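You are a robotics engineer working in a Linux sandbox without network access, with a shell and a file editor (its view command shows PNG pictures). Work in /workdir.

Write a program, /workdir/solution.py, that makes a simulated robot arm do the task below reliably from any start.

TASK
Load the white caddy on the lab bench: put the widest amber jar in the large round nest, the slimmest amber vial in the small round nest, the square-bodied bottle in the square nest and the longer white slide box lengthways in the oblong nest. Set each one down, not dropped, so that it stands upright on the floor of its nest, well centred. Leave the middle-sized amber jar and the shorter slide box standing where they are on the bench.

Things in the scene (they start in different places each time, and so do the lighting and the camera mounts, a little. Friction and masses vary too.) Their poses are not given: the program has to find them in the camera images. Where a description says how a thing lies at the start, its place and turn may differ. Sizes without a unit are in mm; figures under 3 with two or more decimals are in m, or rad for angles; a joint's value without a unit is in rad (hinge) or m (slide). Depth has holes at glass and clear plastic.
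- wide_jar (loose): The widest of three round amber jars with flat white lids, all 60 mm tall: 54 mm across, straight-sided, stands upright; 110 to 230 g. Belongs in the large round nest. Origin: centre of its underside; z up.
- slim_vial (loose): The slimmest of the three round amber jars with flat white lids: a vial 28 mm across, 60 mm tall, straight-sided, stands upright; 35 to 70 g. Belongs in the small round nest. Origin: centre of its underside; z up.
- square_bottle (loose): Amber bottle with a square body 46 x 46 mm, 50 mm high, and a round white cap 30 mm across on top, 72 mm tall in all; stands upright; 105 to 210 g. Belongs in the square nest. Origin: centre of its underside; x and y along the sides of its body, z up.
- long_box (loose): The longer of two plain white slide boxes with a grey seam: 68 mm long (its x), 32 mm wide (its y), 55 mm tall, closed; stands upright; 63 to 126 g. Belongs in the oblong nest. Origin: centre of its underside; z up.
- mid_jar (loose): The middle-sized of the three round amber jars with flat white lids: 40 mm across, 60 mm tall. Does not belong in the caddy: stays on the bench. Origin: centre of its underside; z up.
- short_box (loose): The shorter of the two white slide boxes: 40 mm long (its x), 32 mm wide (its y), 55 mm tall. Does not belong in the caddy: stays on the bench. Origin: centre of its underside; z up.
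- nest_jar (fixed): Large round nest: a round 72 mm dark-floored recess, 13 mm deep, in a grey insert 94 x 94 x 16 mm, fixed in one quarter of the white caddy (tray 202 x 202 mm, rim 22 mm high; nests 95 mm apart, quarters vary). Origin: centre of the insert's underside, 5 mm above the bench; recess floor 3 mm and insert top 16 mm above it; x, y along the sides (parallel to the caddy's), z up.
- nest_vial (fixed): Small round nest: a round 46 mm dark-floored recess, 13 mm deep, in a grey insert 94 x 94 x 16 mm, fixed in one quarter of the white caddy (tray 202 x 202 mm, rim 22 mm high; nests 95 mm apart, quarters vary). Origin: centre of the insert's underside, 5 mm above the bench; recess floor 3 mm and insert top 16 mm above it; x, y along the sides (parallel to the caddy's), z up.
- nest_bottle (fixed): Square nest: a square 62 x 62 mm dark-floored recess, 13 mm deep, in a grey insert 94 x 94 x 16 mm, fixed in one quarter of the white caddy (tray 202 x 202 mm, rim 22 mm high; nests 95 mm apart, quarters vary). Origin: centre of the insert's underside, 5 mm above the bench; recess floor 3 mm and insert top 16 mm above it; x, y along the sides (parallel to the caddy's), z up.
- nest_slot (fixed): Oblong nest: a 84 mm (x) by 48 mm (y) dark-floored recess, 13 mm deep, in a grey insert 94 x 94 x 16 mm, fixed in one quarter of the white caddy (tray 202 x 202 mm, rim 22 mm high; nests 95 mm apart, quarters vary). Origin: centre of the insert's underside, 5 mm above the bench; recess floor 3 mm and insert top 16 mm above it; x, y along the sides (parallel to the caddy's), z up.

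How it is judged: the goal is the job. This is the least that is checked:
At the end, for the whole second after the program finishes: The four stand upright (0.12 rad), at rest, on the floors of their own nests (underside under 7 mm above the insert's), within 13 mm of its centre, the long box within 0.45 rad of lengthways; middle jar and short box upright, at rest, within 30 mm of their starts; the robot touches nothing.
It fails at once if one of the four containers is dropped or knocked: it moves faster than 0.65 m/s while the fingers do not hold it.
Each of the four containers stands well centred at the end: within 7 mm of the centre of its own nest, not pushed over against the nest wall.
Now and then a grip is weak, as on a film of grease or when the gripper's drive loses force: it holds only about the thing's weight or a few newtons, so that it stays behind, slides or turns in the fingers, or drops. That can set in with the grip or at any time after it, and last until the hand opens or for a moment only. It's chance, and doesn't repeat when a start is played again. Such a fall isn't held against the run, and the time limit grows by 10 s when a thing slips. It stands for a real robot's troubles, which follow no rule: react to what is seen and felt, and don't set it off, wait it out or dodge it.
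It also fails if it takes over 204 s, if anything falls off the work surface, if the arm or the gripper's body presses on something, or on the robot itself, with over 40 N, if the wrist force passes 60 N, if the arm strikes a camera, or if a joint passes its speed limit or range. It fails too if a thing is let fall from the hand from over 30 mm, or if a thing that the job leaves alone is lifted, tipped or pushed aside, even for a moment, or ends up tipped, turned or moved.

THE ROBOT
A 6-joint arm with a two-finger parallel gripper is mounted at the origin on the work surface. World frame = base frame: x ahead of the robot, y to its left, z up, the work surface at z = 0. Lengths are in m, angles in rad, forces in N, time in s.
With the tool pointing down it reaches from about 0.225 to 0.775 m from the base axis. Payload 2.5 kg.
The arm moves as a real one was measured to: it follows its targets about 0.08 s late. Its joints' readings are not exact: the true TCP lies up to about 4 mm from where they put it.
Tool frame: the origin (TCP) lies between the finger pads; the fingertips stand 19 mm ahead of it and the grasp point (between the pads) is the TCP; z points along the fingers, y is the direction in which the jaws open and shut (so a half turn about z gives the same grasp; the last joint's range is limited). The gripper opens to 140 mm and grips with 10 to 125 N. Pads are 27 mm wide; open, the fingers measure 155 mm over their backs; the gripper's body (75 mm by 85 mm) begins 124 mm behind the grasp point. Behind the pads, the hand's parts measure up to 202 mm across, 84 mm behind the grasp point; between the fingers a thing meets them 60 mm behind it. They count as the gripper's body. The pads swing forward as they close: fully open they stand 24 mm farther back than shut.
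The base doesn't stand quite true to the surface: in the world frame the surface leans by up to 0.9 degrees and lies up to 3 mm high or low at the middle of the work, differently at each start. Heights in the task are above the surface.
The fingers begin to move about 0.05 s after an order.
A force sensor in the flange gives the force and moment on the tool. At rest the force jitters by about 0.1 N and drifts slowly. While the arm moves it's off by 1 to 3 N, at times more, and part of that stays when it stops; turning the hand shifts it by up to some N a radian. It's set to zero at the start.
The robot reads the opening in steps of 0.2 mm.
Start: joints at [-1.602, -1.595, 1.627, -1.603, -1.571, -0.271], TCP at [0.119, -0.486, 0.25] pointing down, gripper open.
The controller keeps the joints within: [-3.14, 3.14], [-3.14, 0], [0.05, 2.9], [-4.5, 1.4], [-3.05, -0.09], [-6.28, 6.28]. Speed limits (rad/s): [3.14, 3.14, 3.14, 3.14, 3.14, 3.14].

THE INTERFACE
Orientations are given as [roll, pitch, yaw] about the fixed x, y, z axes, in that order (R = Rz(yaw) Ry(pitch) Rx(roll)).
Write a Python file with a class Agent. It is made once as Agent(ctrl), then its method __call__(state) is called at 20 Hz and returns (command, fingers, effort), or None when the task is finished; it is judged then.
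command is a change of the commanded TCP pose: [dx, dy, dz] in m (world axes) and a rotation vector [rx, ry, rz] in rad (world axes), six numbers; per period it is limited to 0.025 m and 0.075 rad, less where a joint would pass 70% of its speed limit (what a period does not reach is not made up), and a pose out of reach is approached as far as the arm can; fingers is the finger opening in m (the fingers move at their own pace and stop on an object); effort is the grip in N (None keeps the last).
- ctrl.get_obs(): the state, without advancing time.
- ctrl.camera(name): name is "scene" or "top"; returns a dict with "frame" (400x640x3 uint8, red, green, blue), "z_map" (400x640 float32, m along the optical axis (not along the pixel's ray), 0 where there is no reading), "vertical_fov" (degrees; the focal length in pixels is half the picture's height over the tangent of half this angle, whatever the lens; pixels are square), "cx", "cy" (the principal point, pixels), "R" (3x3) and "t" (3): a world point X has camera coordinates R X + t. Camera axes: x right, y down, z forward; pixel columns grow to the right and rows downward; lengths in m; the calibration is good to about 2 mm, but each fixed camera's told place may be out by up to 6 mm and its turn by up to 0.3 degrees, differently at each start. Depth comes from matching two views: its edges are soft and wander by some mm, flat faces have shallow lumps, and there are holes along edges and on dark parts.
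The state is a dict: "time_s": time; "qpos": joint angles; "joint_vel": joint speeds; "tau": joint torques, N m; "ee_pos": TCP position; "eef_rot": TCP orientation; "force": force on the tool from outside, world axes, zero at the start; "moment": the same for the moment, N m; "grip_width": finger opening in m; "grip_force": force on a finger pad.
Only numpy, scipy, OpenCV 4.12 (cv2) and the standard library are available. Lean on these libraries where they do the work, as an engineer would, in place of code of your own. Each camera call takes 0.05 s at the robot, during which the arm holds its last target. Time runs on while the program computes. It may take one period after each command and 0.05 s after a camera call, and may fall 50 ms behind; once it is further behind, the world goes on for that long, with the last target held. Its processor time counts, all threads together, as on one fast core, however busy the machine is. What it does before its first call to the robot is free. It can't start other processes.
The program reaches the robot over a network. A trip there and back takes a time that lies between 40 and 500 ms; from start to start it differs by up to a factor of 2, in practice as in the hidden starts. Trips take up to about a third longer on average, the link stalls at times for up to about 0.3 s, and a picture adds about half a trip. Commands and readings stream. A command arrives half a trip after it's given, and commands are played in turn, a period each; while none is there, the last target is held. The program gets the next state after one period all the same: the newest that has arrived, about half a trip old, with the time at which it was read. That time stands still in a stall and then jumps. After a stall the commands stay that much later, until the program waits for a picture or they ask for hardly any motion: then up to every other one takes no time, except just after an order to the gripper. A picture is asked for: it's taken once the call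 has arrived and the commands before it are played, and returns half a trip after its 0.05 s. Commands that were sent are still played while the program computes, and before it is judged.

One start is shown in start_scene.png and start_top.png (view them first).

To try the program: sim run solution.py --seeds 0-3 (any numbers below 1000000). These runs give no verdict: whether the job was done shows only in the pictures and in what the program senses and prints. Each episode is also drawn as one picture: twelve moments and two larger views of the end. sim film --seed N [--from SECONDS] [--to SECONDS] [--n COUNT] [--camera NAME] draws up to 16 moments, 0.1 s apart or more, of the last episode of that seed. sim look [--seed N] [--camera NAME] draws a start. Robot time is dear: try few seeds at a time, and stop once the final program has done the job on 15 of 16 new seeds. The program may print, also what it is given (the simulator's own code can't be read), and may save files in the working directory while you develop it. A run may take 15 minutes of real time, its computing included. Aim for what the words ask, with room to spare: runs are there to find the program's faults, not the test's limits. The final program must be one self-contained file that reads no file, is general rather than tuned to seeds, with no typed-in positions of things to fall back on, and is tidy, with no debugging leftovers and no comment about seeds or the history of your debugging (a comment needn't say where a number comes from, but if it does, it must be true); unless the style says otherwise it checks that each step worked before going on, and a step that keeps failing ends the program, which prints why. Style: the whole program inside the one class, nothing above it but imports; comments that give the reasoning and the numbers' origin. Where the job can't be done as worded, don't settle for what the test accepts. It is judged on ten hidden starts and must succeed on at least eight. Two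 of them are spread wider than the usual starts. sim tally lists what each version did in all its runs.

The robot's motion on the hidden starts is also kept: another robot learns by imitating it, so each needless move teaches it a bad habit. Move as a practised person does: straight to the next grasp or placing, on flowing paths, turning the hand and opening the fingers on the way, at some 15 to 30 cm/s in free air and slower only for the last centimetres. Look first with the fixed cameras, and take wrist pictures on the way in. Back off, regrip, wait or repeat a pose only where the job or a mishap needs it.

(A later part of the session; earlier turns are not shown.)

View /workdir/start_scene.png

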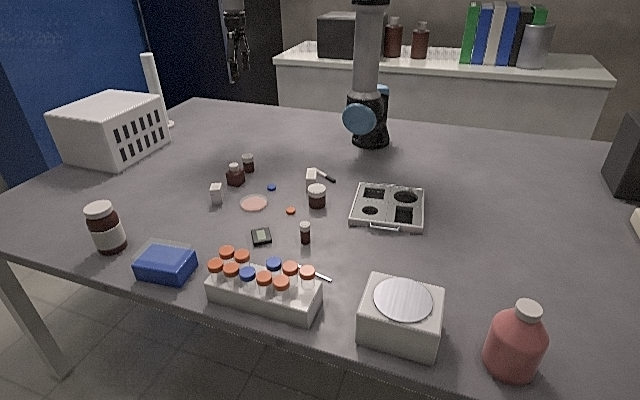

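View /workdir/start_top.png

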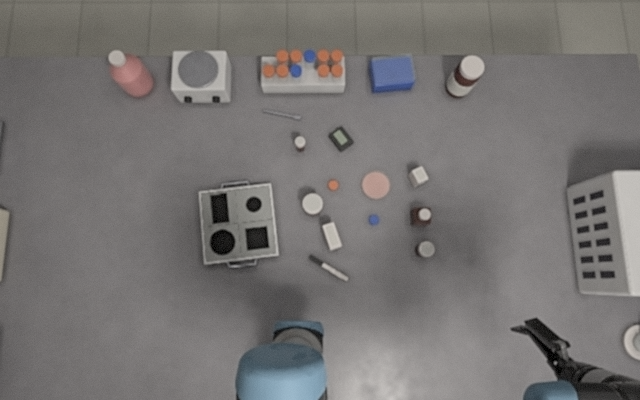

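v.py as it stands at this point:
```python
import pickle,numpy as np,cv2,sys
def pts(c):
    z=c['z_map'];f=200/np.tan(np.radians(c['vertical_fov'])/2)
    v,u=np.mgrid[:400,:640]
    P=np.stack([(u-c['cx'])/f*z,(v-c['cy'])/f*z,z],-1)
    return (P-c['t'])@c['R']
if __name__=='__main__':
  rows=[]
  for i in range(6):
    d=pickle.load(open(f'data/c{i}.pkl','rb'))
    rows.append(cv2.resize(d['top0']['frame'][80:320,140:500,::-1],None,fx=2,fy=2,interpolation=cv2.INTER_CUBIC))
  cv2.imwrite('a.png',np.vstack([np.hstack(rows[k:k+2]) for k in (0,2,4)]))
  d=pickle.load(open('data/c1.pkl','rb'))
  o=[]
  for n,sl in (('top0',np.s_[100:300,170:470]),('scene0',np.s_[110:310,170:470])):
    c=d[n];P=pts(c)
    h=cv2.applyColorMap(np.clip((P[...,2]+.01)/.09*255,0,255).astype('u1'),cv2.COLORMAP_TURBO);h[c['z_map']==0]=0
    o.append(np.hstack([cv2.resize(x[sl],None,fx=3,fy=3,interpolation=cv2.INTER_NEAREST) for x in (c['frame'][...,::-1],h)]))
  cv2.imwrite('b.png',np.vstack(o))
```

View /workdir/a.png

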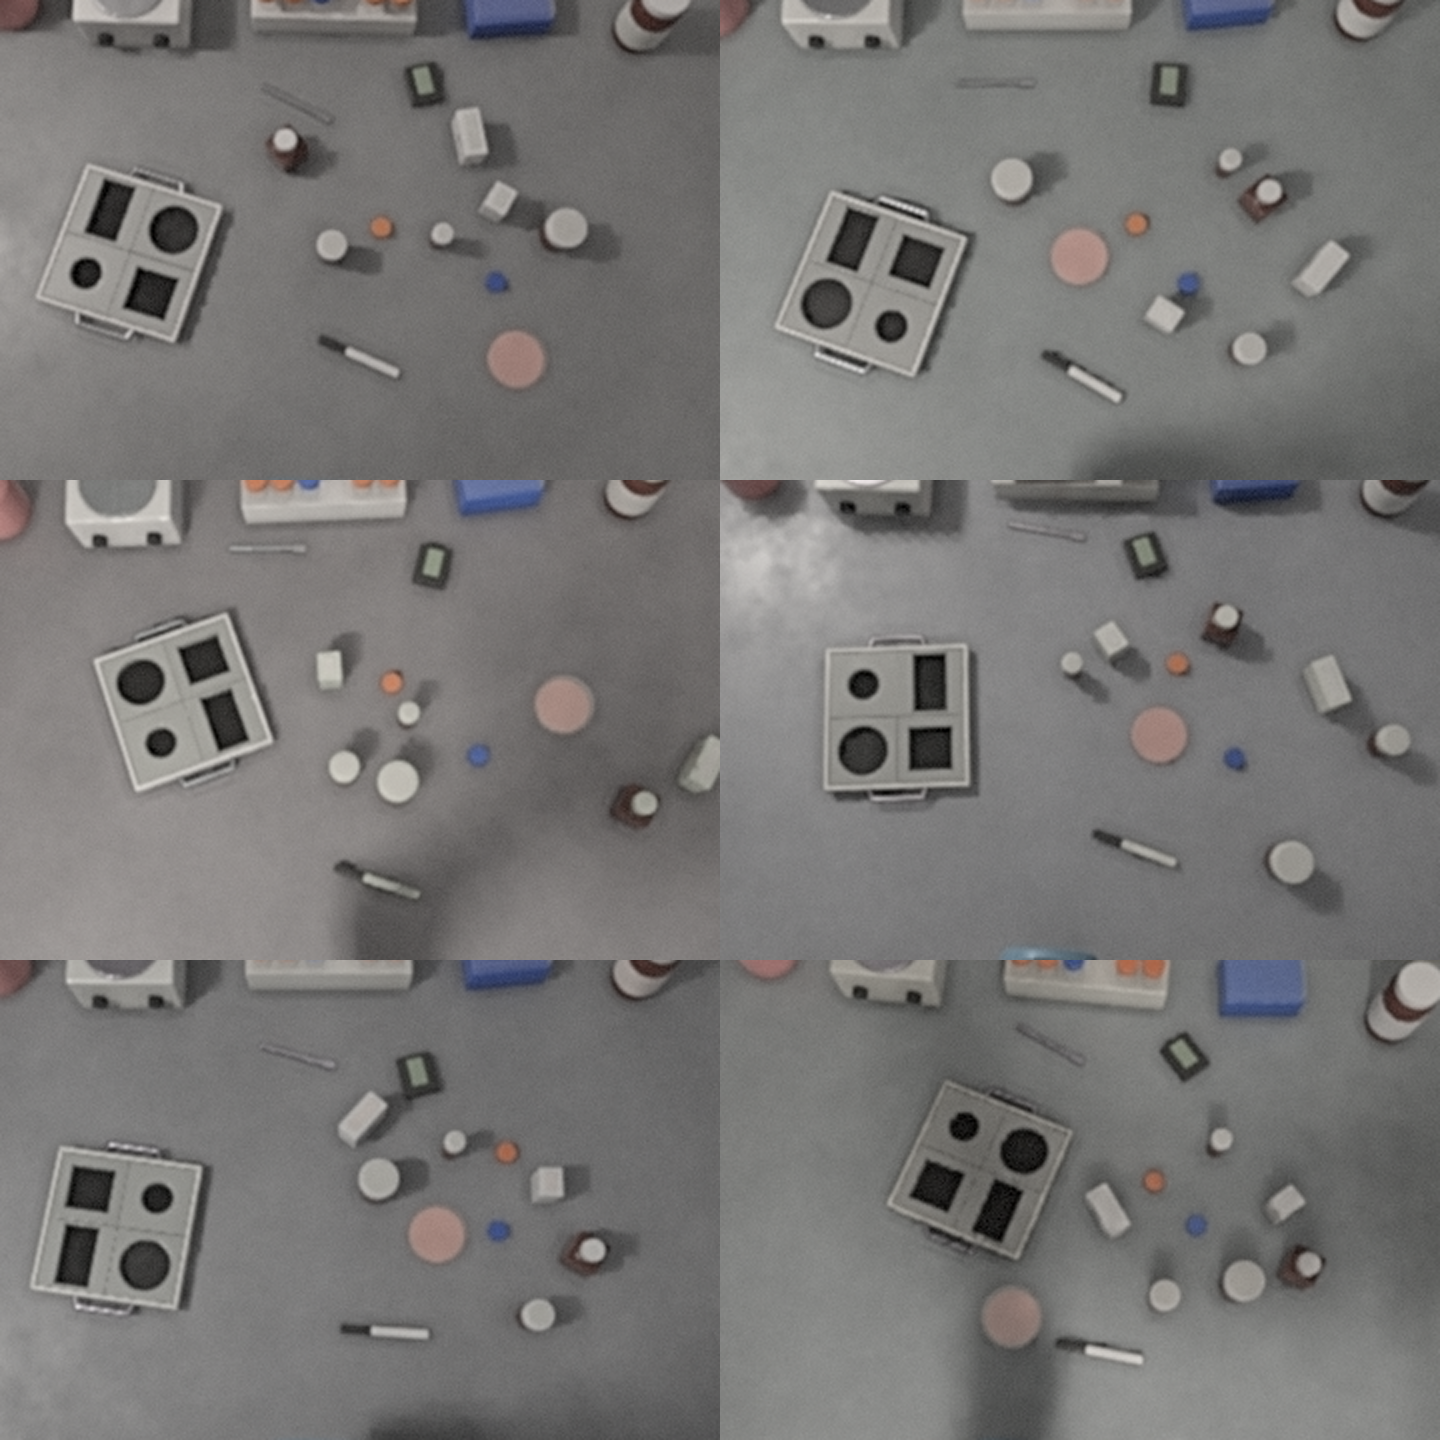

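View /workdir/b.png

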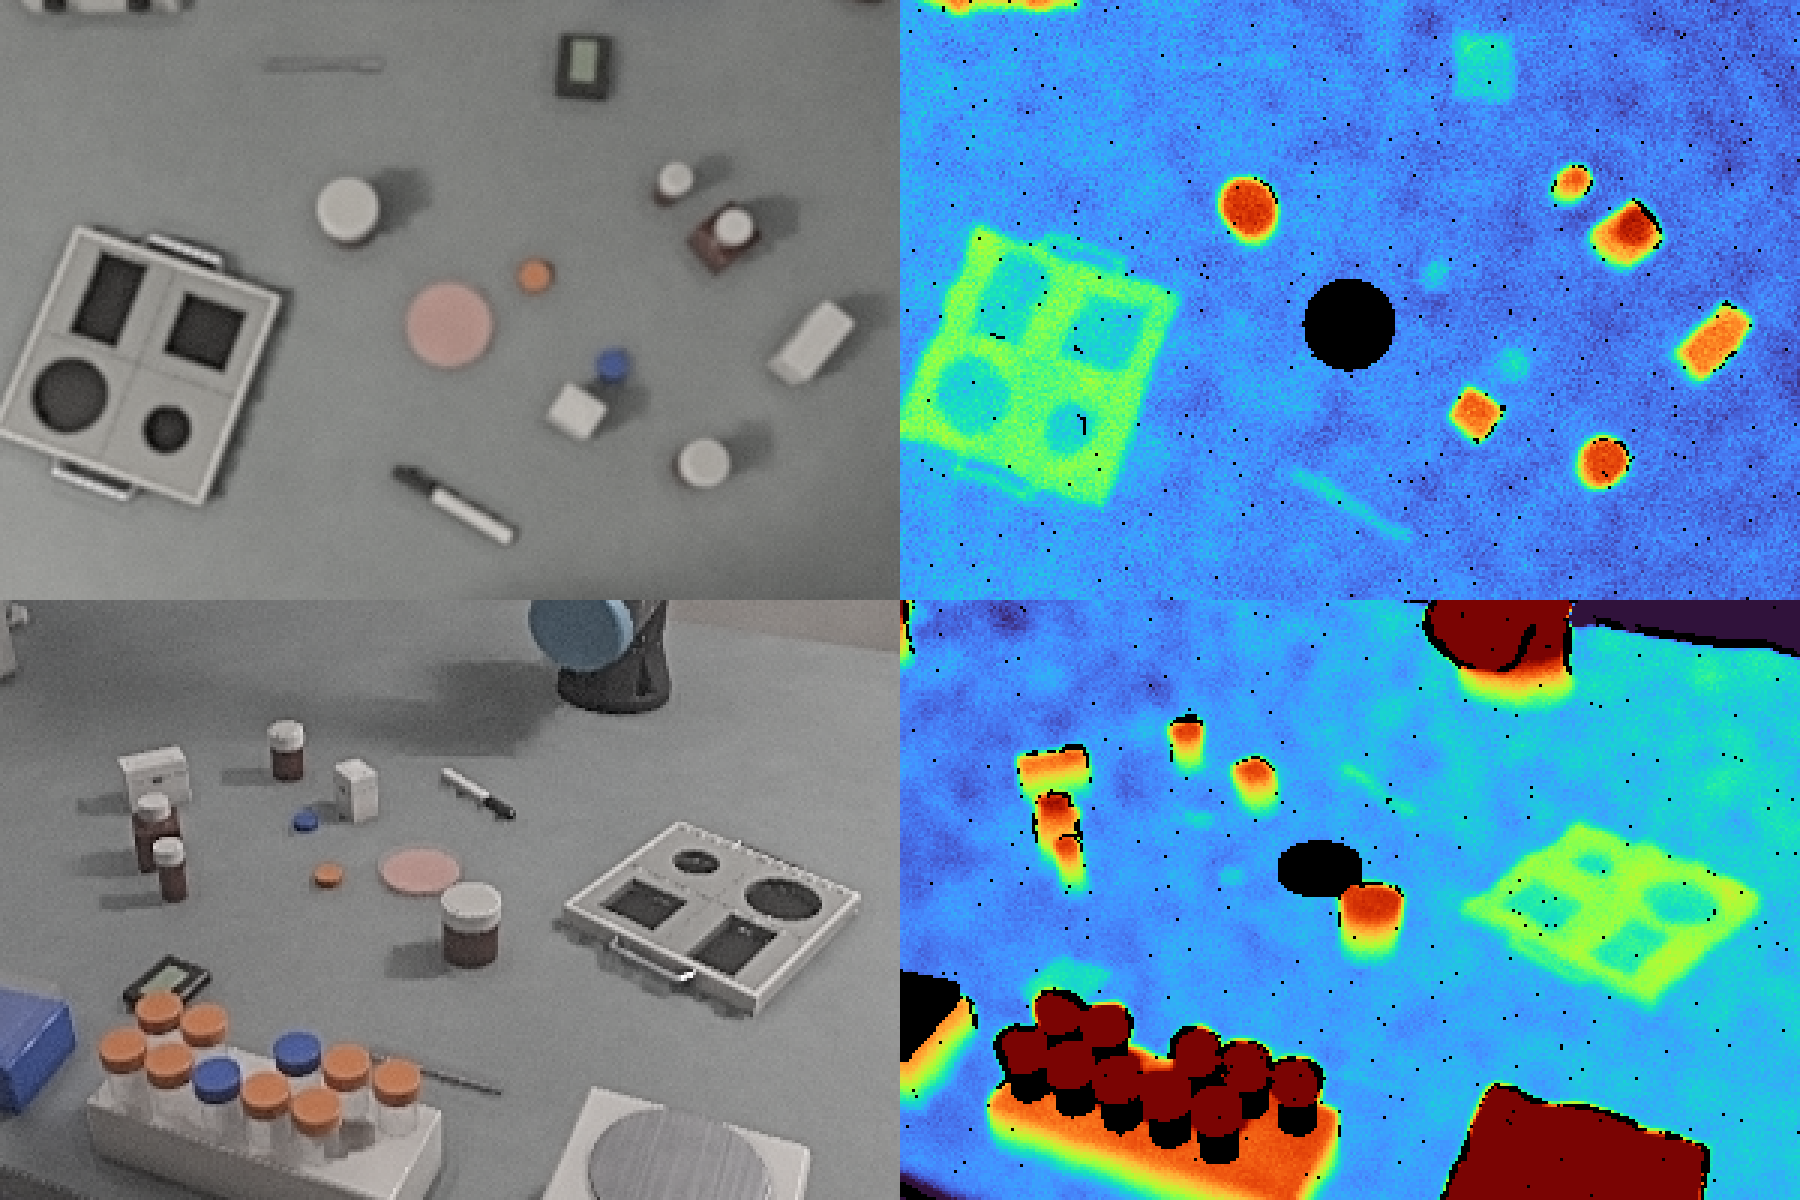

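```bash
cd /workdir; cat > n.py <<'E'
from v import *
np.set_printoptions(precision=4,suppress=True)
for i in range(6):
  d=pickle.load(open(f'data/c{i}.pkl','rb'))
  for n in ('top','scene'):
    R=[]
    for k in range(3):
      c=d[n+str(k)];P=pts(c)
      m=(P[...,0]>.2)&(P[...,0]<.72)&(abs(P[...,1])<.45)&(c['z_map']>0)
      m0=m.copy();pl=np.zeros(3)
      A=np.dstack([P[...,0]-.5,P[...,1],np.ones((400,640))])
      for th in (.02,.01,.006,.006):
        r=P[...,2]-A@pl;m=m0&(abs(r)<th);pl=np.linalg.lstsq(A[m],P[m][:,2],rcond=None)[0]
      R.append(np.where(m,r,0))
    b=[cv2.GaussianBlur(r,(0,0),3) for r in R]
    print(i,n,pl,'sd',R[0][m].std().round(4),'blur',b[0][m].std().round(4),'diff',(b[0]-b[1])[m].std().round(4),-c['R'].T@c['t'])
def fk(q):
    d=[.1625,0,0,.1333,.0997,.0996];a=[0,-.425,-.3922,0,0,0];al=[np.pi/2,0,0,np.pi/2,-np.pi/2,0]
    T=np.diag([-1.,-1,1,1])
    for i in range(6):
        c,s,ca,sa=np.cos(q[i]),np.sin(q[i]),np.cos(al[i]),np.sin(al[i])
        T=T@np.array([[c,-s*ca,s*sa,a[i]*c],[s,c*ca,-c*sa,a[i]*s],[0,sa,ca,d[i]],[0,0,0,1]])
    return T
print(fk(d['st']['qpos']),d['st']['ee_pos'])
from scipy.spatial.transform import Rotation as Ro
print(Ro.from_euler('xyz',d['st']['eef_rot']).as_matrix())
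d=pickle.load(open('data/c1.pkl','rb'))
cv2.imwrite('a.png',np.vstack([cv2.resize(d['scene0']['frame'][135:245,195:355,::-1],None,fx=8,fy=8,interpolation=cv2.INTER_CUBIC),cv2.resize(d['scene0']['frame'][0:110,160:320,::-1],None,fx=8,fy=8,interpolation=cv2.INTER_CUBIC)]))
E
python3 n.py
```

View /workdir/a.png

```text
0 top [0.0059 0.0114 0.0059] sd 0.0024 blur 0.0009 diff 0.0008 [ 0.2922 -0.0339  1.1849]
0 scene [ 0.0016  0.0143 -0.0061] sd 0.0021 blur 0.0012 diff 0.0011 [1.3981 0.3121 0.639 ]
1 top [-0.0009  0.0096  0.0064] sd 0.0024 blur 0.0009 diff 0.0008 [ 0.3017 -0.0588  1.1622]
1 scene [-0.0064  0.0106  0.0101] sd 0.002 blur 0.0011 diff 0.001 [1.3806 0.3071 0.6531]
2 top [-0.0151  0.0045 -0.003 ] sd 0.0025 blur 0.001 diff 0.0009 [ 0.2985 -0.0375  1.1832]
2 scene [-0.0114  0.0023 -0.0052] sd 0.002 blur 0.0011 diff 0.001 [1.3908 0.2916 0.5981]
3 top [ 0.0151  0.0004 -0.0045] sd 0.0025 blur 0.0009 diff 0.0008 [ 0.2907 -0.0434  1.1814]
3 scene [ 0.017   0.0026 -0.0018] sd 0.0021 blur 0.0012 diff 0.0011 [1.3895 0.3005 0.6471]
4 top [-0.      0.0137 -0.0055] sd 0.0024 blur 0.0009 diff 0.0008 [ 0.2941 -0.0417  1.171 ]
4 scene [-0.0024  0.0107  0.0034] sd 0.0021 blur 0.0012 diff 0.001 [1.387  0.2921 0.6368]
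5 top [-0.01   -0.003  -0.0018] sd 0.0025 blur 0.0009 diff 0.0008 [ 0.2954 -0.0484  1.189 ]
5 scene [-0.0105 -0.0026  0.0079] sd 0.0022 blur 0.0013 diff 0.0011 [1.4022 0.33   0.6286]
[[-0.9714 -0.2375 -0.      0.1181]
 [-0.2375  0.9714 -0.     -0.4856]
 [ 0.     -0.     -1.      0.475 ]
 [ 0.      0.      0.      1.    ]] [ 0.1188 -0.4857  0.2502]
[[ 0.2375 -0.9714 -0.    ]
 [-0.9714 -0.2375 -0.    ]
 [ 0.      0.     -1.    ]]
```

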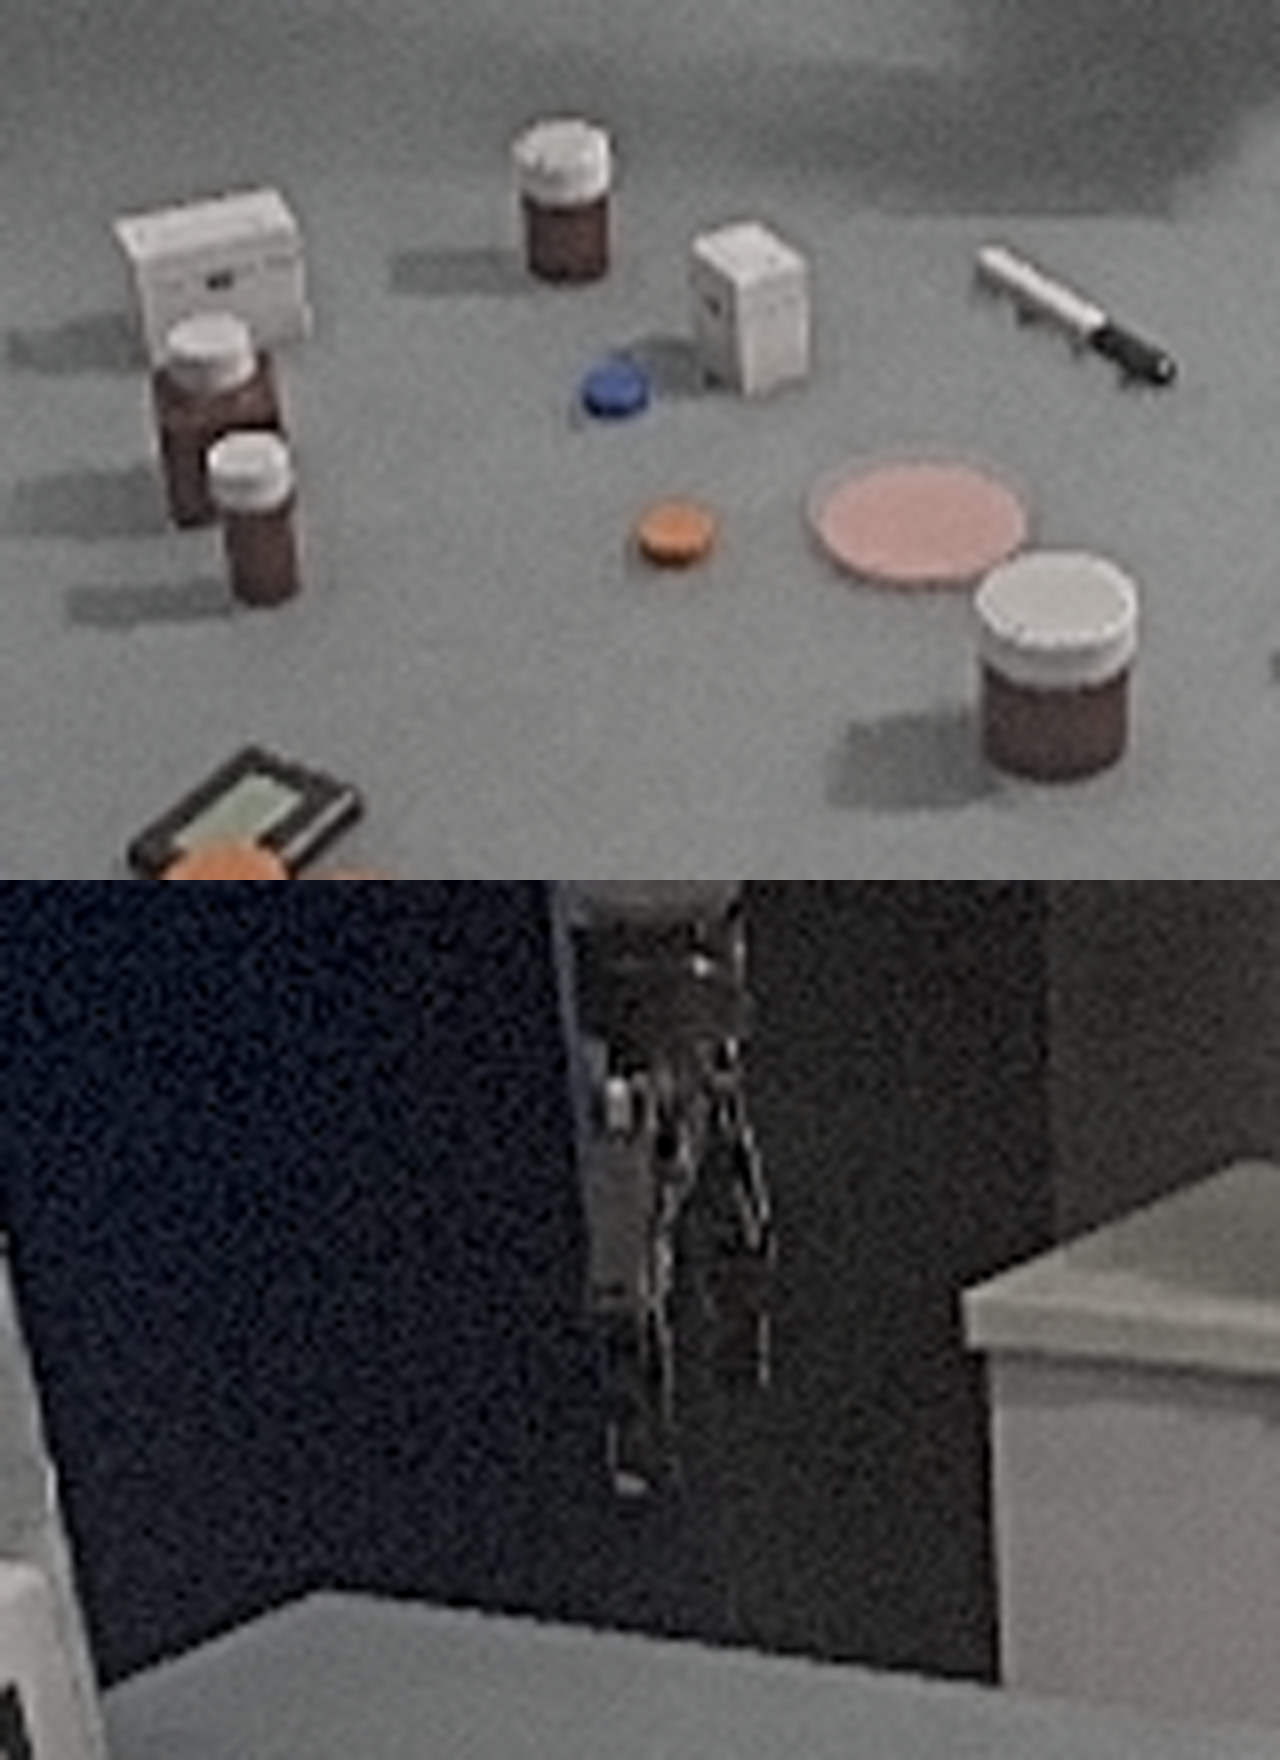

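```bash
cd /workdir; cat > head.py <<'E'
import itertools
from types import SimpleNamespace as Record

import cv2
import numpy as np
from scipy.optimize import least_squares, linear_sum_assignment
from scipy.spatial.transform import Rotation


class Agent:
    """Loads the caddy: look, then pick, carry, sight and set down each container.

    All planning is in the bench frame: the world frame, leaned and lifted so that the bench is
    z = 0. Poses are 4x4 matrices. The job is one generator that yields a command per period.

    The cameras and the arm may disagree by 10 mm, more than the 7 mm allowed in a nest. So the
    scene camera sights each held container over its nest, and what that shows of the
    disagreement is carried on to the next moves.
    """

    # Solids are (round?, half x, half y, bottom, top, white?), in the task's sizes.
    # The lids' 15 mm height is read off the pictures.
    SHAPES = {
        "wide_jar": [(True, .027, .027, 0, .045, False), (True, .027, .027, .045, .060, True)],
        "slim_vial": [(True, .014, .014, 0, .045, False), (True, .014, .014, .045, .060, True)],
        "square_bottle": [(False, .023, .023, 0, .050, False), (True, .015, .015, .050, .072, True)],
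        "long_box": [(False, .034, .016, 0, .055, True)],
        "mid_jar": [(True, .020, .020, 0, .045, False), (True, .020, .020, .045, .060, True)],
        "short_box": [(False, .020, .016, 0, .055, True)],
    }
    # Each container's recess: (round?, half x, half y).
    RECESSES = {"wide_jar": (True, .036, .036), "slim_vial": (True, .023, .023),
                "square_bottle": (False, .031, .031), "long_box": (False, .042, .024)}
    NEST_PITCH = .095
    NEST_FLOOR = .008           # the insert is 5 mm above the bench, its floor 3 mm above that
    NEST_TOP = .021             # ... and its top 16 mm
    # The map of the bench covers the arm's reach in front of it, at about a pixel per cell.
    MAP_ORIGIN = np.array([0., -.75])
    MAP_SHAPE = (300, 500)
    CELL = .003

    # ------------------------------------------------------------------ geometry

    @staticmethod
    def pose(position=(0, 0, 0), turn=(0, 0, 0)):
        T = np.eye(4)
        T[:3, :3] = cv2.Rodrigues(np.array(turn, float))[0]
        T[:3, 3] = position
        return T

    @staticmethod
    def apply(T, points):
        return points @ T[:3, :3].T + T[:3, 3]

    @staticmethod
    def turn_between(A, B):
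        """Rotation vector, in bench axes, that takes pose A's orientation to B's."""
        return Rotation.from_matrix(B[:3, :3] @ A[:3, :3].T).as_rotvec()

    def distance_to(self, solids, T, points):
        """Signed distance from points to the solids placed at pose T."""
        x, y, z = np.moveaxis((points - T[:3, 3]) @ T[:3, :3], -1, 0)
        best = np.inf
        for is_round, a, b, z0, z1, _ in solids:
            side = np.hypot(x, y) - a if is_round else np.maximum(abs(x) - a, abs(y) - b)
            best = np.minimum(best, np.maximum(side, np.maximum(z0 - z, z - z1)))
        return best

    @staticmethod
    def outline(is_round, a, b, step=.004):
        """Points round a circle or rectangle at z = 0, with their outward normals."""
        if is_round:
            angle = np.linspace(0, 2 * np.pi, int(2 * np.pi * a / step), endpoint=False)
            normals = np.column_stack([np.cos(angle), np.sin(angle), 0 * angle])
            return a * normals, normals
        points, normals = [], []
        for nx, ny, out, along in ((1, 0, a, b), (0, 1, b, a), (-1, 0, a, b), (0, -1, b, a)):
            for s in np.linspace(step / 2 - along, along - step / 2, max(2, int(2 * along / step))):
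                points.append((nx * out - ny * s, ny * out + nx * s, 0))
                normals.append((nx, ny, 0))
        return np.array(points), np.array(normals, float)

    def make_thing(self, name):
        """A container's record, with points spread over its skin and whether each is white."""
        solids, skin, white = self.SHAPES[name], [], []
        for is_round, a, b, z0, z1, is_white in solids:
            ring = self.outline(is_round, a, b, .006)[0]
            rings = [ring + (0, 0, z) for z in np.arange(z0 + .004, z1, .007)]
            rings += [ring[::2] * s + (0, 0, z) for s in (.3, .6, .85) for z in (z0, z1)]
            skin += rings
            white += [is_white] * sum(map(len, rings))
        skin, white = np.vstack(skin), np.array(white)
        return Record(name=name, solids=solids, skin=skin, white=white, pose=None,
                      is_round=solids[0][0], half=solids[0][1:3], height=solids[-1][4])

    # ------------------------------------------------------------------ pictures

    def picture(self, name):
        """Takes a picture; the first from each camera also levels that camera on the bench."""
        raw = self.ctrl.camera(name)
        depth = raw["z_map"]
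        focal = depth.shape[0] / 2 / np.tan(np.radians(raw["vertical_fov"]) / 2)
        view = Record(name=name, depth=depth, focal=focal, centre=np.array([raw["cx"], raw["cy"]]),
                      colour=raw["frame"].astype(np.float32))
        if name not in self.mounts:
            told = np.eye(4)
            told[:3, :3], told[:3, 3] = raw["R"].T, -raw["R"].T @ raw["t"]
            view.pose = told
            self.benches[name] = self.fit_bench(self.cloud(view, 4)[0])
            self.mounts[name] = np.linalg.inv(self.benches[name]) @ told
        view.pose = self.mounts[name]
        smooth = cv2.GaussianBlur(view.colour, (0, 0), .6)
        view.slope = [cv2.Scharr(smooth, cv2.CV_32F, *d, scale=1 / 32) for d in ((1, 0), (0, 1))]
        return view

    def cloud(self, view, stride=1):
        """The depth readings as points, and their colours."""
        v, u = np.nonzero(view.depth[::stride, ::stride])
        v, u = v * stride, u * stride
        z = view.depth[v, u]
        points = np.column_stack([(u - view.centre[0]) * z / view.focal,
                                  (v - view.centre[1]) * z / view.focal, z])
        return self.apply(view.pose, points), view.colour[v, u]

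    def project(self, view, points):
        local = (points - view.pose[:3, 3]) @ view.pose[:3, :3]
        return local[..., :2] / local[..., 2:] * view.focal + view.centre

    @staticmethod
    def sample(image, pixels):
        pixels = np.atleast_2d(pixels).astype(np.float32)
        grid = pixels if pixels.ndim == 3 else pixels[None]
        values = cv2.remap(image, grid, None, cv2.INTER_LINEAR)
        return values if pixels.ndim == 3 else values[0]

    def fit_bench(self, points):
        """The bench's pose in the world: a plane fitted within reach, in ever tighter bands."""
        x, y, _ = points.T
        points = points[(x > .2) & (x < .75) & (abs(y) < .5)]
        basis = np.column_stack([points[:, :2], np.ones(len(points))])
        plane = np.zeros(3)
        for band in (.025, .012, .007, .005, .005):
            near = abs(points[:, 2] - basis @ plane) < band
            plane = np.linalg.lstsq(basis[near], points[near, 2], rcond=None)[0]
        return self.pose((0, 0, plane[2]), (plane[1], -plane[0], 0))

    def cells(self, points):
        index = np.rint((points[..., :2] - self.MAP_ORIGIN) / self.CELL).astype(int)
        return tuple(np.clip(index[..., k], 0, self.MAP_SHAPE[k] - 1) for k in (0, 1))

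    def height_map(self, points):
        heights = np.zeros(self.MAP_SHAPE, np.float32)
        points = points[np.argsort(points[:, 2])]       # the highest is written last
        heights[self.cells(points)] = points[:, 2]
        return heights

    # ------------------------------------------------------------------ fitting shapes to pictures

    def unhidden(self, view, points, blockers):
        """Which points the camera sees past the blockers, a list of (solids, pose)."""
        rays = view.pose[:3, 3] - points
        rays /= np.linalg.norm(rays, axis=1, keepdims=True)
        steps = points[:, None] + rays[:, None] * np.arange(.003, .16, .006)[:, None]
        seen = np.ones(len(points), bool)
        for solids, T in blockers:
            seen &= self.distance_to(solids, T, steps).min(1) > -.0003
        return seen

    def edges(self, view, thing, T, blockers=()):
        """The thing's visible edges at pose T: points on them and their directions."""
        eye = (view.pose[:3, 3] - T[:3, 3]) @ T[:3, :3]
        up, points, directions = np.array([0, 0, 1.]), [], []
        for is_round, a, b, z0, z1, _ in thing.solids:
            ring, normals = self.outline(is_round, a, b)
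            # Where two solids meet, the edge is the upper one's lower rim.
            for z in (z0,) if z1 < thing.height and is_round else (z0, z1):
                points.append(ring + z * up)
                directions.append(np.cross(up, normals))
            across = np.cross(up, eye) / np.hypot(*eye[:2])
            posts = ([a * across, -a * across] if is_round else
                     [np.array([i * a, j * b, 0]) for i in (-1, 1) for j in (-1, 1)])
            # Seen nearly end-on, the upright edges shrink to nothing and need fewer points.
            spacing = .003 * np.linalg.norm(eye) / np.hypot(*eye[:2])
            for post, z in itertools.product(posts, np.arange(z0 + spacing / 2, z1, spacing)):
                points.append([post + z * up])
                directions.append([up])
        points, directions = self.apply(T, np.vstack(points)), np.vstack(directions) @ T[:3, :3].T
        seen = self.unhidden(view, points, [(thing.solids, T), *blockers])
        return points[seen], directions[seen]

    def match(self, view, points, directions, shifts):
        """How well the picture's edges lie under the model's, 0 to 1, for each shift of the model."""
        if len(points) < 8:
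            return np.zeros(len(shifts))
        pixels = self.project(view, points)
        along = self.project(view, points + .001 * directions) - pixels
        along /= np.linalg.norm(along, axis=1, keepdims=True) + 1e-9
        middle = points.mean(0)
        moved = self.project(view, middle + shifts) - self.project(view, middle)
        du, dv = (self.sample(slope, pixels + moved[:, None]) for slope in view.slope)
        step = np.sqrt(((du * along[:, 1:] - dv * along[:, :1]) ** 2).mean(-1))
        # Levelling off from 20 grey levels a pixel keeps one strong edge from outvoting the rest.
        return (step / (step + 20)).mean(1)

    @staticmethod
    def grid(reach, step, axes=((1, 0, 0), (0, 1, 0))):
        ticks = np.arange(-round(reach / step), round(reach / step) + 1) * step
        return np.stack(np.meshgrid(ticks, ticks), -1).reshape(-1, 2) @ np.array(axes, float)

    def align(self, views, edges_of, T, reach, turns=(0,)):
        """Slides and turns pose T in the bench's plane on to the pictures' edges: (pose, score).

        edges_of(view, T) gives the model's edges. A coarse search is followed by a fine one.
        """
        origin = T[:3, 3]
        models = [edges_of(view, T) for view in views]
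        shift, turn = np.zeros(3), 0.
        fine = np.diff(turns)[0] * np.array([-.6, -.3, 0, .3, .6]) if len(turns) > 1 else (0,)
        for shifts, angles in ((self.grid(reach, .0015), turns), (self.grid(.0015, .0005), fine)):
            shifts, angles = shift + shifts, turn + np.array(angles)
            scores = np.zeros((len(angles), len(shifts)))
            for k, angle in enumerate(angles):
                R = self.pose(turn=(0, 0, angle))[:3, :3]
                for view, (points, directions) in zip(views, models):
                    scores[k] += self.match(view, (points - origin) @ R.T + origin,
                                            directions @ R.T, shifts) / len(views)
            k, j = np.unravel_index(scores.argmax(), scores.shape)
            shift, turn = shifts[j], angles[k]
        return self.pose(origin + shift, (0, 0, turn)) @ self.pose(-origin) @ T, scores.max()

    def colour_misfit(self, view, thing, T, blockers=()):
        """The share of the thing's visible skin that is not the colour it should be."""
        points = self.apply(T, thing.skin)
        seen = self.unhidden(view, points, [(thing.solids, T), *blockers])
        if not seen.any():
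            return 0.
        amber = self.is_amber(self.sample(view.colour, self.project(view, points[seen])))
        return np.mean(amber == thing.white[seen])

    @staticmethod
    def is_amber(colours):
        # In the pictures amber is about (75, 45, 45); everything white, grey or black is neutral.
        return colours[..., 0] > 1.2 * colours[..., 1:].mean(-1) + 3

    # ------------------------------------------------------------------ finding the caddy

    def nest_edges(self, nests, caddy):
        points, directions = [], []
        for name, local in nests.items():
            ring, normals = self.outline(*self.RECESSES[name])
            T = caddy @ local
            points.append(self.apply(T, ring + (0, 0, self.NEST_TOP - self.NEST_FLOOR)))
            directions.append(np.cross((0, 0, 1), normals) @ T[:3, :3].T)
        return np.vstack(points), np.vstack(directions)

    def find_caddy(self, top):
        """The caddy's pose and, in its frame, where each container should stand; or None."""
        cells = np.moveaxis(np.indices(self.MAP_SHAPE), 0, -1) * self.CELL + self.MAP_ORIGIN
        plan = np.dstack([cells, np.full(self.MAP_SHAPE, self.NEST_TOP)])
        grey = self.sample(top.colour, self.project(top, plan)).mean(-1)
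        # Closing over 93 mm fills any recess with the insert's grey; the floors are a third of it.
        dark = grey < .55 * cv2.morphologyEx(grey, cv2.MORPH_CLOSE, np.ones((31, 31), np.uint8))
        dark = cv2.morphologyEx(dark.astype(np.uint8), cv2.MORPH_OPEN, np.ones((5, 5), np.uint8))
        _, _, stats, centres = cv2.connectedComponentsWithStats(dark)
        area = stats[:, cv2.CC_STAT_AREA] * self.CELL ** 2      # recesses: 1660 to 4070 mm2
        spots = centres[(area > .001) & (area < .0055), ::-1] * self.CELL + self.MAP_ORIGIN
        corners = np.array([(-1, -1), (1, -1), (1, 1), (-1, 1)]) * self.NEST_PITCH / 2
        best = None
        for a, b in itertools.permutations(spots, 2):
            if abs(np.linalg.norm(b - a) - self.NEST_PITCH) > .012:
                continue
            caddy = self.pose(turn=(0, 0, np.arctan2(b[1] - a[1], b[0] - a[0])))
            caddy[:2, 3] = (a + b) / 2 - caddy[:2, :2] @ (0, -self.NEST_PITCH / 2)
            wanted = corners @ caddy[:2, :2].T + caddy[:2, 3]
            miss = np.minimum(np.linalg.norm(wanted[:, None] - spots, axis=2).min(1), .02).sum()
            if miss < .035 and (best is None or miss < best[0]):
                best = miss, caddy
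        if best is None:
            return None
        caddy = best[1]
        # Each recess is tried in each quarter, both ways round; the best pairing is kept.
        names = list(self.RECESSES)
        options = [[max(((self.match(top, *self.nest_edges({name: local}, caddy),
                                     self.grid(.003, .0015)).max(), local)
                         for local in (self.pose((*corner, self.NEST_FLOOR), (0, 0, turn))
                                       for turn in (0, np.pi / 2))), key=lambda o: o[0])
                    for corner in corners] for name in names]
        rows, columns = linear_sum_assignment([[-o[0] for o in row] for row in options])
        nests = {names[i]: options[i][j][1] for i, j in zip(rows, columns)}
        caddy, score = self.align([top], lambda _, T: self.nest_edges(nests, T), caddy, .0045,
                                  np.arange(-3, 4) * .02)
        return (caddy, nests) if score > .3 else None

    # ------------------------------------------------------------------ finding the containers

    def find_containers(self, top, scene):
        """Sets the poses of the six standing containers; returns the names of any not found."""
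        points, colours = self.cloud(top)
        # Above 35 mm only the containers and the tall clutter are left.
        tall = (points[:, 2] > .035) & (points[:, 2] < .22)
        points, colours = points[tall], colours[tall]
        mask = cv2.morphologyEx((self.height_map(points) > 0).astype(np.uint8), cv2.MORPH_CLOSE,
                                np.ones((2, 2), np.uint8), anchor=(0, 0))
        count, labels = cv2.connectedComponents(cv2.dilate((self.height_map(points) > 0).astype(np.uint8), np.ones((2, 2), np.uint8)))
        labels = labels[self.cells(points)]
        things, costs, poses = list(self.things.values()), [], []
        for label in range(1, count):
            blob = points[labels == label]
            if len(blob) < 30:
                continue
            height = np.percentile(blob[:, 2], 90)
            centre, size, angle = cv2.minAreaRect(blob[:, :2].astype(np.float32))
            if not .043 < height < .085 or max(size) > .09 or not .18 < np.hypot(*centre) < .82:
                continue
            yaw = np.radians(angle) + (np.pi / 2 if size[1] > size[0] else 0)
            costs.append([])
            poses.append([])
            for thing in things:
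                T, cost = self.pose((*centre, 0), (0, 0, yaw)), 10.
                misfit = abs(np.array([max(size), min(size)]) - 2 * np.array(thing.half))
                if misfit.max() < .014:
                    turns = (0,) if thing.is_round else np.arange(-4, 5) * .1
                    T, score = self.align([top], lambda view, T: self.edges(view, thing, T), T,
                                          .006, turns)
                    cost = (20 * (misfit.sum() + abs(height - thing.height)) - 2 * score
                            + self.colour_misfit(top, thing, T) + .5 * self.colour_misfit(scene, thing, T))
                    if self.DEBUG: print('   ', thing.name, np.round(centre,3), np.round(np.array(size)*1e3), round(height*1e3), 'sc %.2f col %.2f %.2f cost %.2f'%(score, self.colour_misfit(top, thing, T), self.colour_misfit(scene, thing, T), cost))
                costs[-1].append(cost)
                poses[-1].append(T)
        for i, j in zip(*linear_sum_assignment(np.reshape(costs, (-1, len(things))))):
            if costs[i][j] < 1:
                things[j].pose = poses[i][j]
        return [thing.name for thing in things if thing.pose is None]
E
cat > t1.py <<'E'
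import pickle,time,sys,numpy as np,cv2
exec(open('head.py').read())
np.set_printoptions(precision=1,suppress=True)
class C:
    def __init__(s,d):s.d=d
    def camera(s,n):return s.d[n+'0']
ims=[]
for i in range(6):
    a=Agent();a.DEBUG=i<3;a.ctrl=C(pickle.load(open(f'data/c{i}.pkl','rb')));a.mounts={};a.benches={}
    a.things={n:a.make_thing(n) for n in a.SHAPES}
    t=time.time();top=a.picture('top');sc=a.picture('scene');t1=time.time()
    caddy,nests=a.find_caddy(top);t2=time.time()
    print(i,a.find_containers(top,sc),t1-t,t2-t1,time.time()-t2)
    c2,s=a.align([sc],lambda _,T:a.nest_edges(nests,T),caddy,.024,np.arange(-1,2)*.01)
    d=c2[:3,3]-caddy[:3,3];print('caddy',caddy[:3,3]*1e3,d*1e3,s,a.turn_between(caddy,c2)[2])
    sc.pose[:3,3]-=d
    for th in a.things.values():
        bl=[(o.solids,o.pose) for o in a.things.values() if o is not th]
        T,s=a.align([sc],lambda v,T:a.edges(v,th,T,bl),th.pose,.012,(0,) if th.is_round else np.arange(-2,3)*.1)
        print(th.name,th.pose[:2,3]*1e3,(T-th.pose)[:2,3]*1e3,'%.2f %.2f'%(s,a.turn_between(th.pose,T)[2]))
    row=[]
    for v,(x0,y0) in ((top,(150,110)),(sc,(150,110))):
        im=cv2.resize(v.colour[y0:y0+180,x0:x0+360,::-1].astype('u1'),None,fx=4,fy=4,interpolation=cv2.INTER_CUBIC)
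        for P in [a.nest_edges(nests,caddy)[0]]+[a.edges(v,th,th.pose)[0] for th in a.things.values()]:
            for p in (a.project(v,P)-(x0,y0)+.5)*4-.5: cv2.circle(im,tuple(np.rint(p).astype(int)),1,(0,255,0),-1)
        row.append(im)
    ims.append(np.vstack(row))
cv2.imwrite('a.png',ims[0])
E
python3 t1.py
```

View /workdir/a.png

```text
    mid_jar [ 0.5 -0. ] [44. 31.] 63 sc 0.53 col 0.55 0.25 cost -0.06
    short_box [ 0.5 -0. ] [44. 31.] 63 sc 0.39 col 0.00 0.40 cost -0.33
    wide_jar [ 0.5 -0.3] [52. 55.] 62 sc 0.51 col 0.55 0.22 cost -0.27
    square_bottle [ 0.5 -0.3] [52. 55.] 62 sc 0.30 col 0.71 0.41 cost 0.82
    slim_vial [ 0.5 -0.2] [25. 31.] 62 sc 0.51 col 0.56 0.29 cost -0.18
    short_box [ 0.5 -0.2] [25. 31.] 62 sc 0.27 col 0.00 0.15 cost -0.02
    square_bottle [ 0.6 -0.3] [32. 49.] 58 sc 0.31 col 0.72 0.65 cost 1.02
    mid_jar [ 0.6 -0.3] [32. 49.] 58 sc 0.47 col 0.54 0.58 cost 0.26
    short_box [ 0.6 -0.3] [32. 49.] 58 sc 0.47 col 0.00 0.04 cost -0.69
    wide_jar [0.7 0. ] [51. 47.] 71 sc 0.26 col 0.62 0.31 cost 0.67
    square_bottle [0.7 0. ] [51. 47.] 71 sc 0.39 col 0.56 0.39 cost 0.11
    mid_jar [0.7 0. ] [51. 47.] 71 sc 0.36 col 0.34 0.46 cost 0.43
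    long_box [ 0.7 -0.2] [74. 34.] 57 sc 0.45 col 0.00 0.00 cost -0.71
0 [] 1.4313931465148926 1.1579570770263672 1.3460988998413086
caddy [509.1 259.7   0. ] [-9.  4.  0.] 0.6674026843510025 0.007000000000000009
wide_jar [ 547.5 -346.9] [ 0.5 -2. ] 0.49 0.00
slim_vial [ 535.6 -174.5] [-0.5 -2. ] 0.54 0.00
square_bottle [661.   44.5] [ 2.5 -0.5] 0.44 -0.04
long_box [ 685.3 -217.2] [ 1. -2.] 0.47 0.00
mid_jar [516.3 -21.8] [ 0.5 -1.5] 0.55 0.00
short_box [ 589.6 -256.7] [ 0.5 -1.5] 0.54 0.03
    square_bottle [ 0.4 -0.3] [40. 43.] 63 sc 0.25 col 0.72 0.66 cost 0.92
    mid_jar [ 0.4 -0.3] [40. 43.] 63 sc 0.47 col 0.55 0.44 cost -0.07
    short_box [ 0.4 -0.3] [40. 43.] 63 sc 0.36 col 0.00 0.09 cost -0.31
    slim_vial [ 0.4 -0.2] [37. 33.] 57 sc 0.32 col 0.53 0.57 cost 0.53
    square_bottle [ 0.4 -0.2] [37. 33.] 57 sc 0.29 col 0.71 0.70 cost 1.20
    mid_jar [ 0.4 -0.2] [37. 33.] 57 sc 0.45 col 0.53 0.56 cost 0.16
    short_box [ 0.4 -0.2] [37. 33.] 57 sc 0.47 col 0.00 0.00 cost -0.82
    long_box [ 0.5 -0.4] [34. 71.] 56 sc 0.44 col 0.00 0.00 cost -0.74
    wide_jar [ 0.6 -0.3] [45. 53.] 70 sc 0.30 col 0.62 0.61 cost 0.73
    square_bottle [ 0.6 -0.3] [45. 53.] 70 sc 0.44 col 0.58 0.64 cost 0.21
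    mid_jar [ 0.6 -0.3] [45. 53.] 70 sc 0.41 col 0.20 0.64 cost 0.26
    short_box [ 0.6 -0.3] [45. 53.] 70 sc 0.38 col 0.33 0.13 cost 0.44
    wide_jar [0.6 0. ] [57. 47.] 63 sc 0.52 col 0.55 0.56 cost 0.04
    square_bottle [0.6 0. ] [57. 47.] 63 sc 0.28 col 0.71 0.68 cost 0.91
    slim_vial [ 0.6 -0.3] [24. 30.] 58 sc 0.47 col 0.56 0.48 cost 0.01
    short_box [ 0.6 -0.3] [24. 30.] 58 sc 0.28 col 0.00 0.04 cost -0.10
1 [] 0.10615992546081543 1.2396764755249023 1.5030114650726318
caddy [470.7 222.    0. ] [-6.5  0.   0. ] 0.6558352666431612 0.0029999999999999844
wide_jar [606.3  28.7] [0.5 0.5] 0.47 0.00
slim_vial [ 632.5 -270.4] [-0.5 -0.5] 0.54 0.00
square_bottle [ 583.7 -318.6] [-1.  -0.5] 0.46 -0.03
long_box [ 483.6 -391.5] [0. 5.] 0.42 -0.07
mid_jar [ 374.4 -284.2] [1.  0.5] 0.50 0.00
short_box [ 422.3 -175.4] [-1.   0.5] 0.39 -0.03
    wide_jar [ 0.4 -0.4] [47. 44.] 68 sc 0.21 col 0.63 0.33 cost 0.87
    square_bottle [ 0.4 -0.4] [47. 44.] 68 sc 0.37 col 0.58 0.20 cost 0.07
    mid_jar [ 0.4 -0.4] [47. 44.] 68 sc 0.33 col 0.33 0.13 cost 0.12
    short_box [ 0.4 -0.4] [47. 44.] 68 sc 0.29 col 0.30 0.56 cost 0.64
    long_box [ 0.4 -0.5] [37. 70.] 56 sc 0.38 col 0.00 0.00 cost -0.63
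    wide_jar [ 0.4 -0.1] [54. 55.] 62 sc 0.55 col 0.53 0.25 cost -0.38
    square_bottle [ 0.4 -0.1] [54. 55.] 62 sc 0.29 col 0.71 0.34 cost 0.85
    square_bottle [ 0.5 -0. ] [33. 42.] 61 sc 0.29 col 0.72 0.51 cost 0.94
    mid_jar [ 0.5 -0. ] [33. 42.] 61 sc 0.54 col 0.52 0.26 cost -0.22
    short_box [ 0.5 -0. ] [33. 42.] 61 sc 0.41 col 0.00 0.30 cost -0.47
    slim_vial [ 0.5 -0.1] [26. 30.] 59 sc 0.51 col 0.53 0.33 cost -0.22
    short_box [ 0.5 -0.1] [26. 30.] 59 sc 0.29 col 0.00 0.15 cost -0.09
    short_box [ 0.6 -0. ] [26. 43.] 54 sc 0.51 col 0.00 0.00 cost -0.82
2 [] 0.7117547988891602 1.5168542861938477 1.284383773803711
caddy [564.1 202.6   0. ] [ 7.  -8.5  0. ] 0.7527765309026084 -0.00999999999999999
wide_jar [432.5 -96.5] [-2.5 -0.5] 0.57 0.00
slim_vial [ 525.2 -116.5] [-0.5 -0.5] 0.56 0.00
square_bottle [ 386.1 -422.4] [-0.5  0.5] 0.38 -0.03
long_box [ 439.9 -524.4] [0.5 3.5] 0.37 0.03
mid_jar [456.  -24.3] [-3.5 -1. ] 0.53 0.00
short_box [598.6  -9.4] [-1.  -0.5] 0.47 0.03
3 [] 0.3026859760284424 0.8129370212554932 0.9392309188842773
caddy [509.8 222.9   0. ] [3.  3.5 0. ] 0.6589958522138063 0.003
wide_jar [ 317.3 -324.2] [3. 3.] 0.49 0.00
slim_vial [583.9 -24.6] [-0.5  1.5] 0.51 0.00
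square_bottle [ 650.4 -238. ] [-2.   2.5] 0.42 -0.04
long_box [ 566.4 -385. ] [-2.  4.] 0.45 0.03
mid_jar [ 485.3 -465.6] [2. 6.] 0.47 0.00
short_box [622.5 -79.8] [-2.5  4.5] 0.50 -0.07
4 [] 0.024041175842285156 0.47492122650146484 0.6929147243499756
caddy [485.6 278.1   0. ] [ 2.5 -3.   0. ] 0.7213630667961769 0.009999999999999993
wide_jar [542.3 -85.5] [3.5 1.5] 0.49 0.00
slim_vial [ 593.3 -192.9] [2.5 2. ] 0.55 0.00
square_bottle [ 437.7 -370.6] [ 1. -1.] 0.43 0.03
long_box [634.5 -65.3] [-2.  1.] 0.47 0.03
mid_jar [ 353.2 -294.9] [4.5 0.5] 0.55 0.00
short_box [ 536.2 -324.4] [2.  1.5] 0.49 0.03
5 [] 0.029735088348388672 0.8655738830566406 0.8989927768707275
caddy [563.7 102.3   0. ] [2. 1. 0.] 0.6810486306066558 0.015999999999999997
wide_jar [ 432.2 -276.3] [ 4. -1.] 0.42 0.00
slim_vial [ 629.2 -234.4] [2.  0.5] 0.52 0.00
square_bottle [ 461.9 -359.3] [ 3.5 -1. ] 0.40 0.06
long_box [516.1 -84.4] [1.5 1. ] 0.36 0.00
mid_jar [ 404.3 -172.3] [0. 0.] 0.51 0.00
short_box [ 549.4 -331.8] [2.5 2.5] 0.33 -0.07
```

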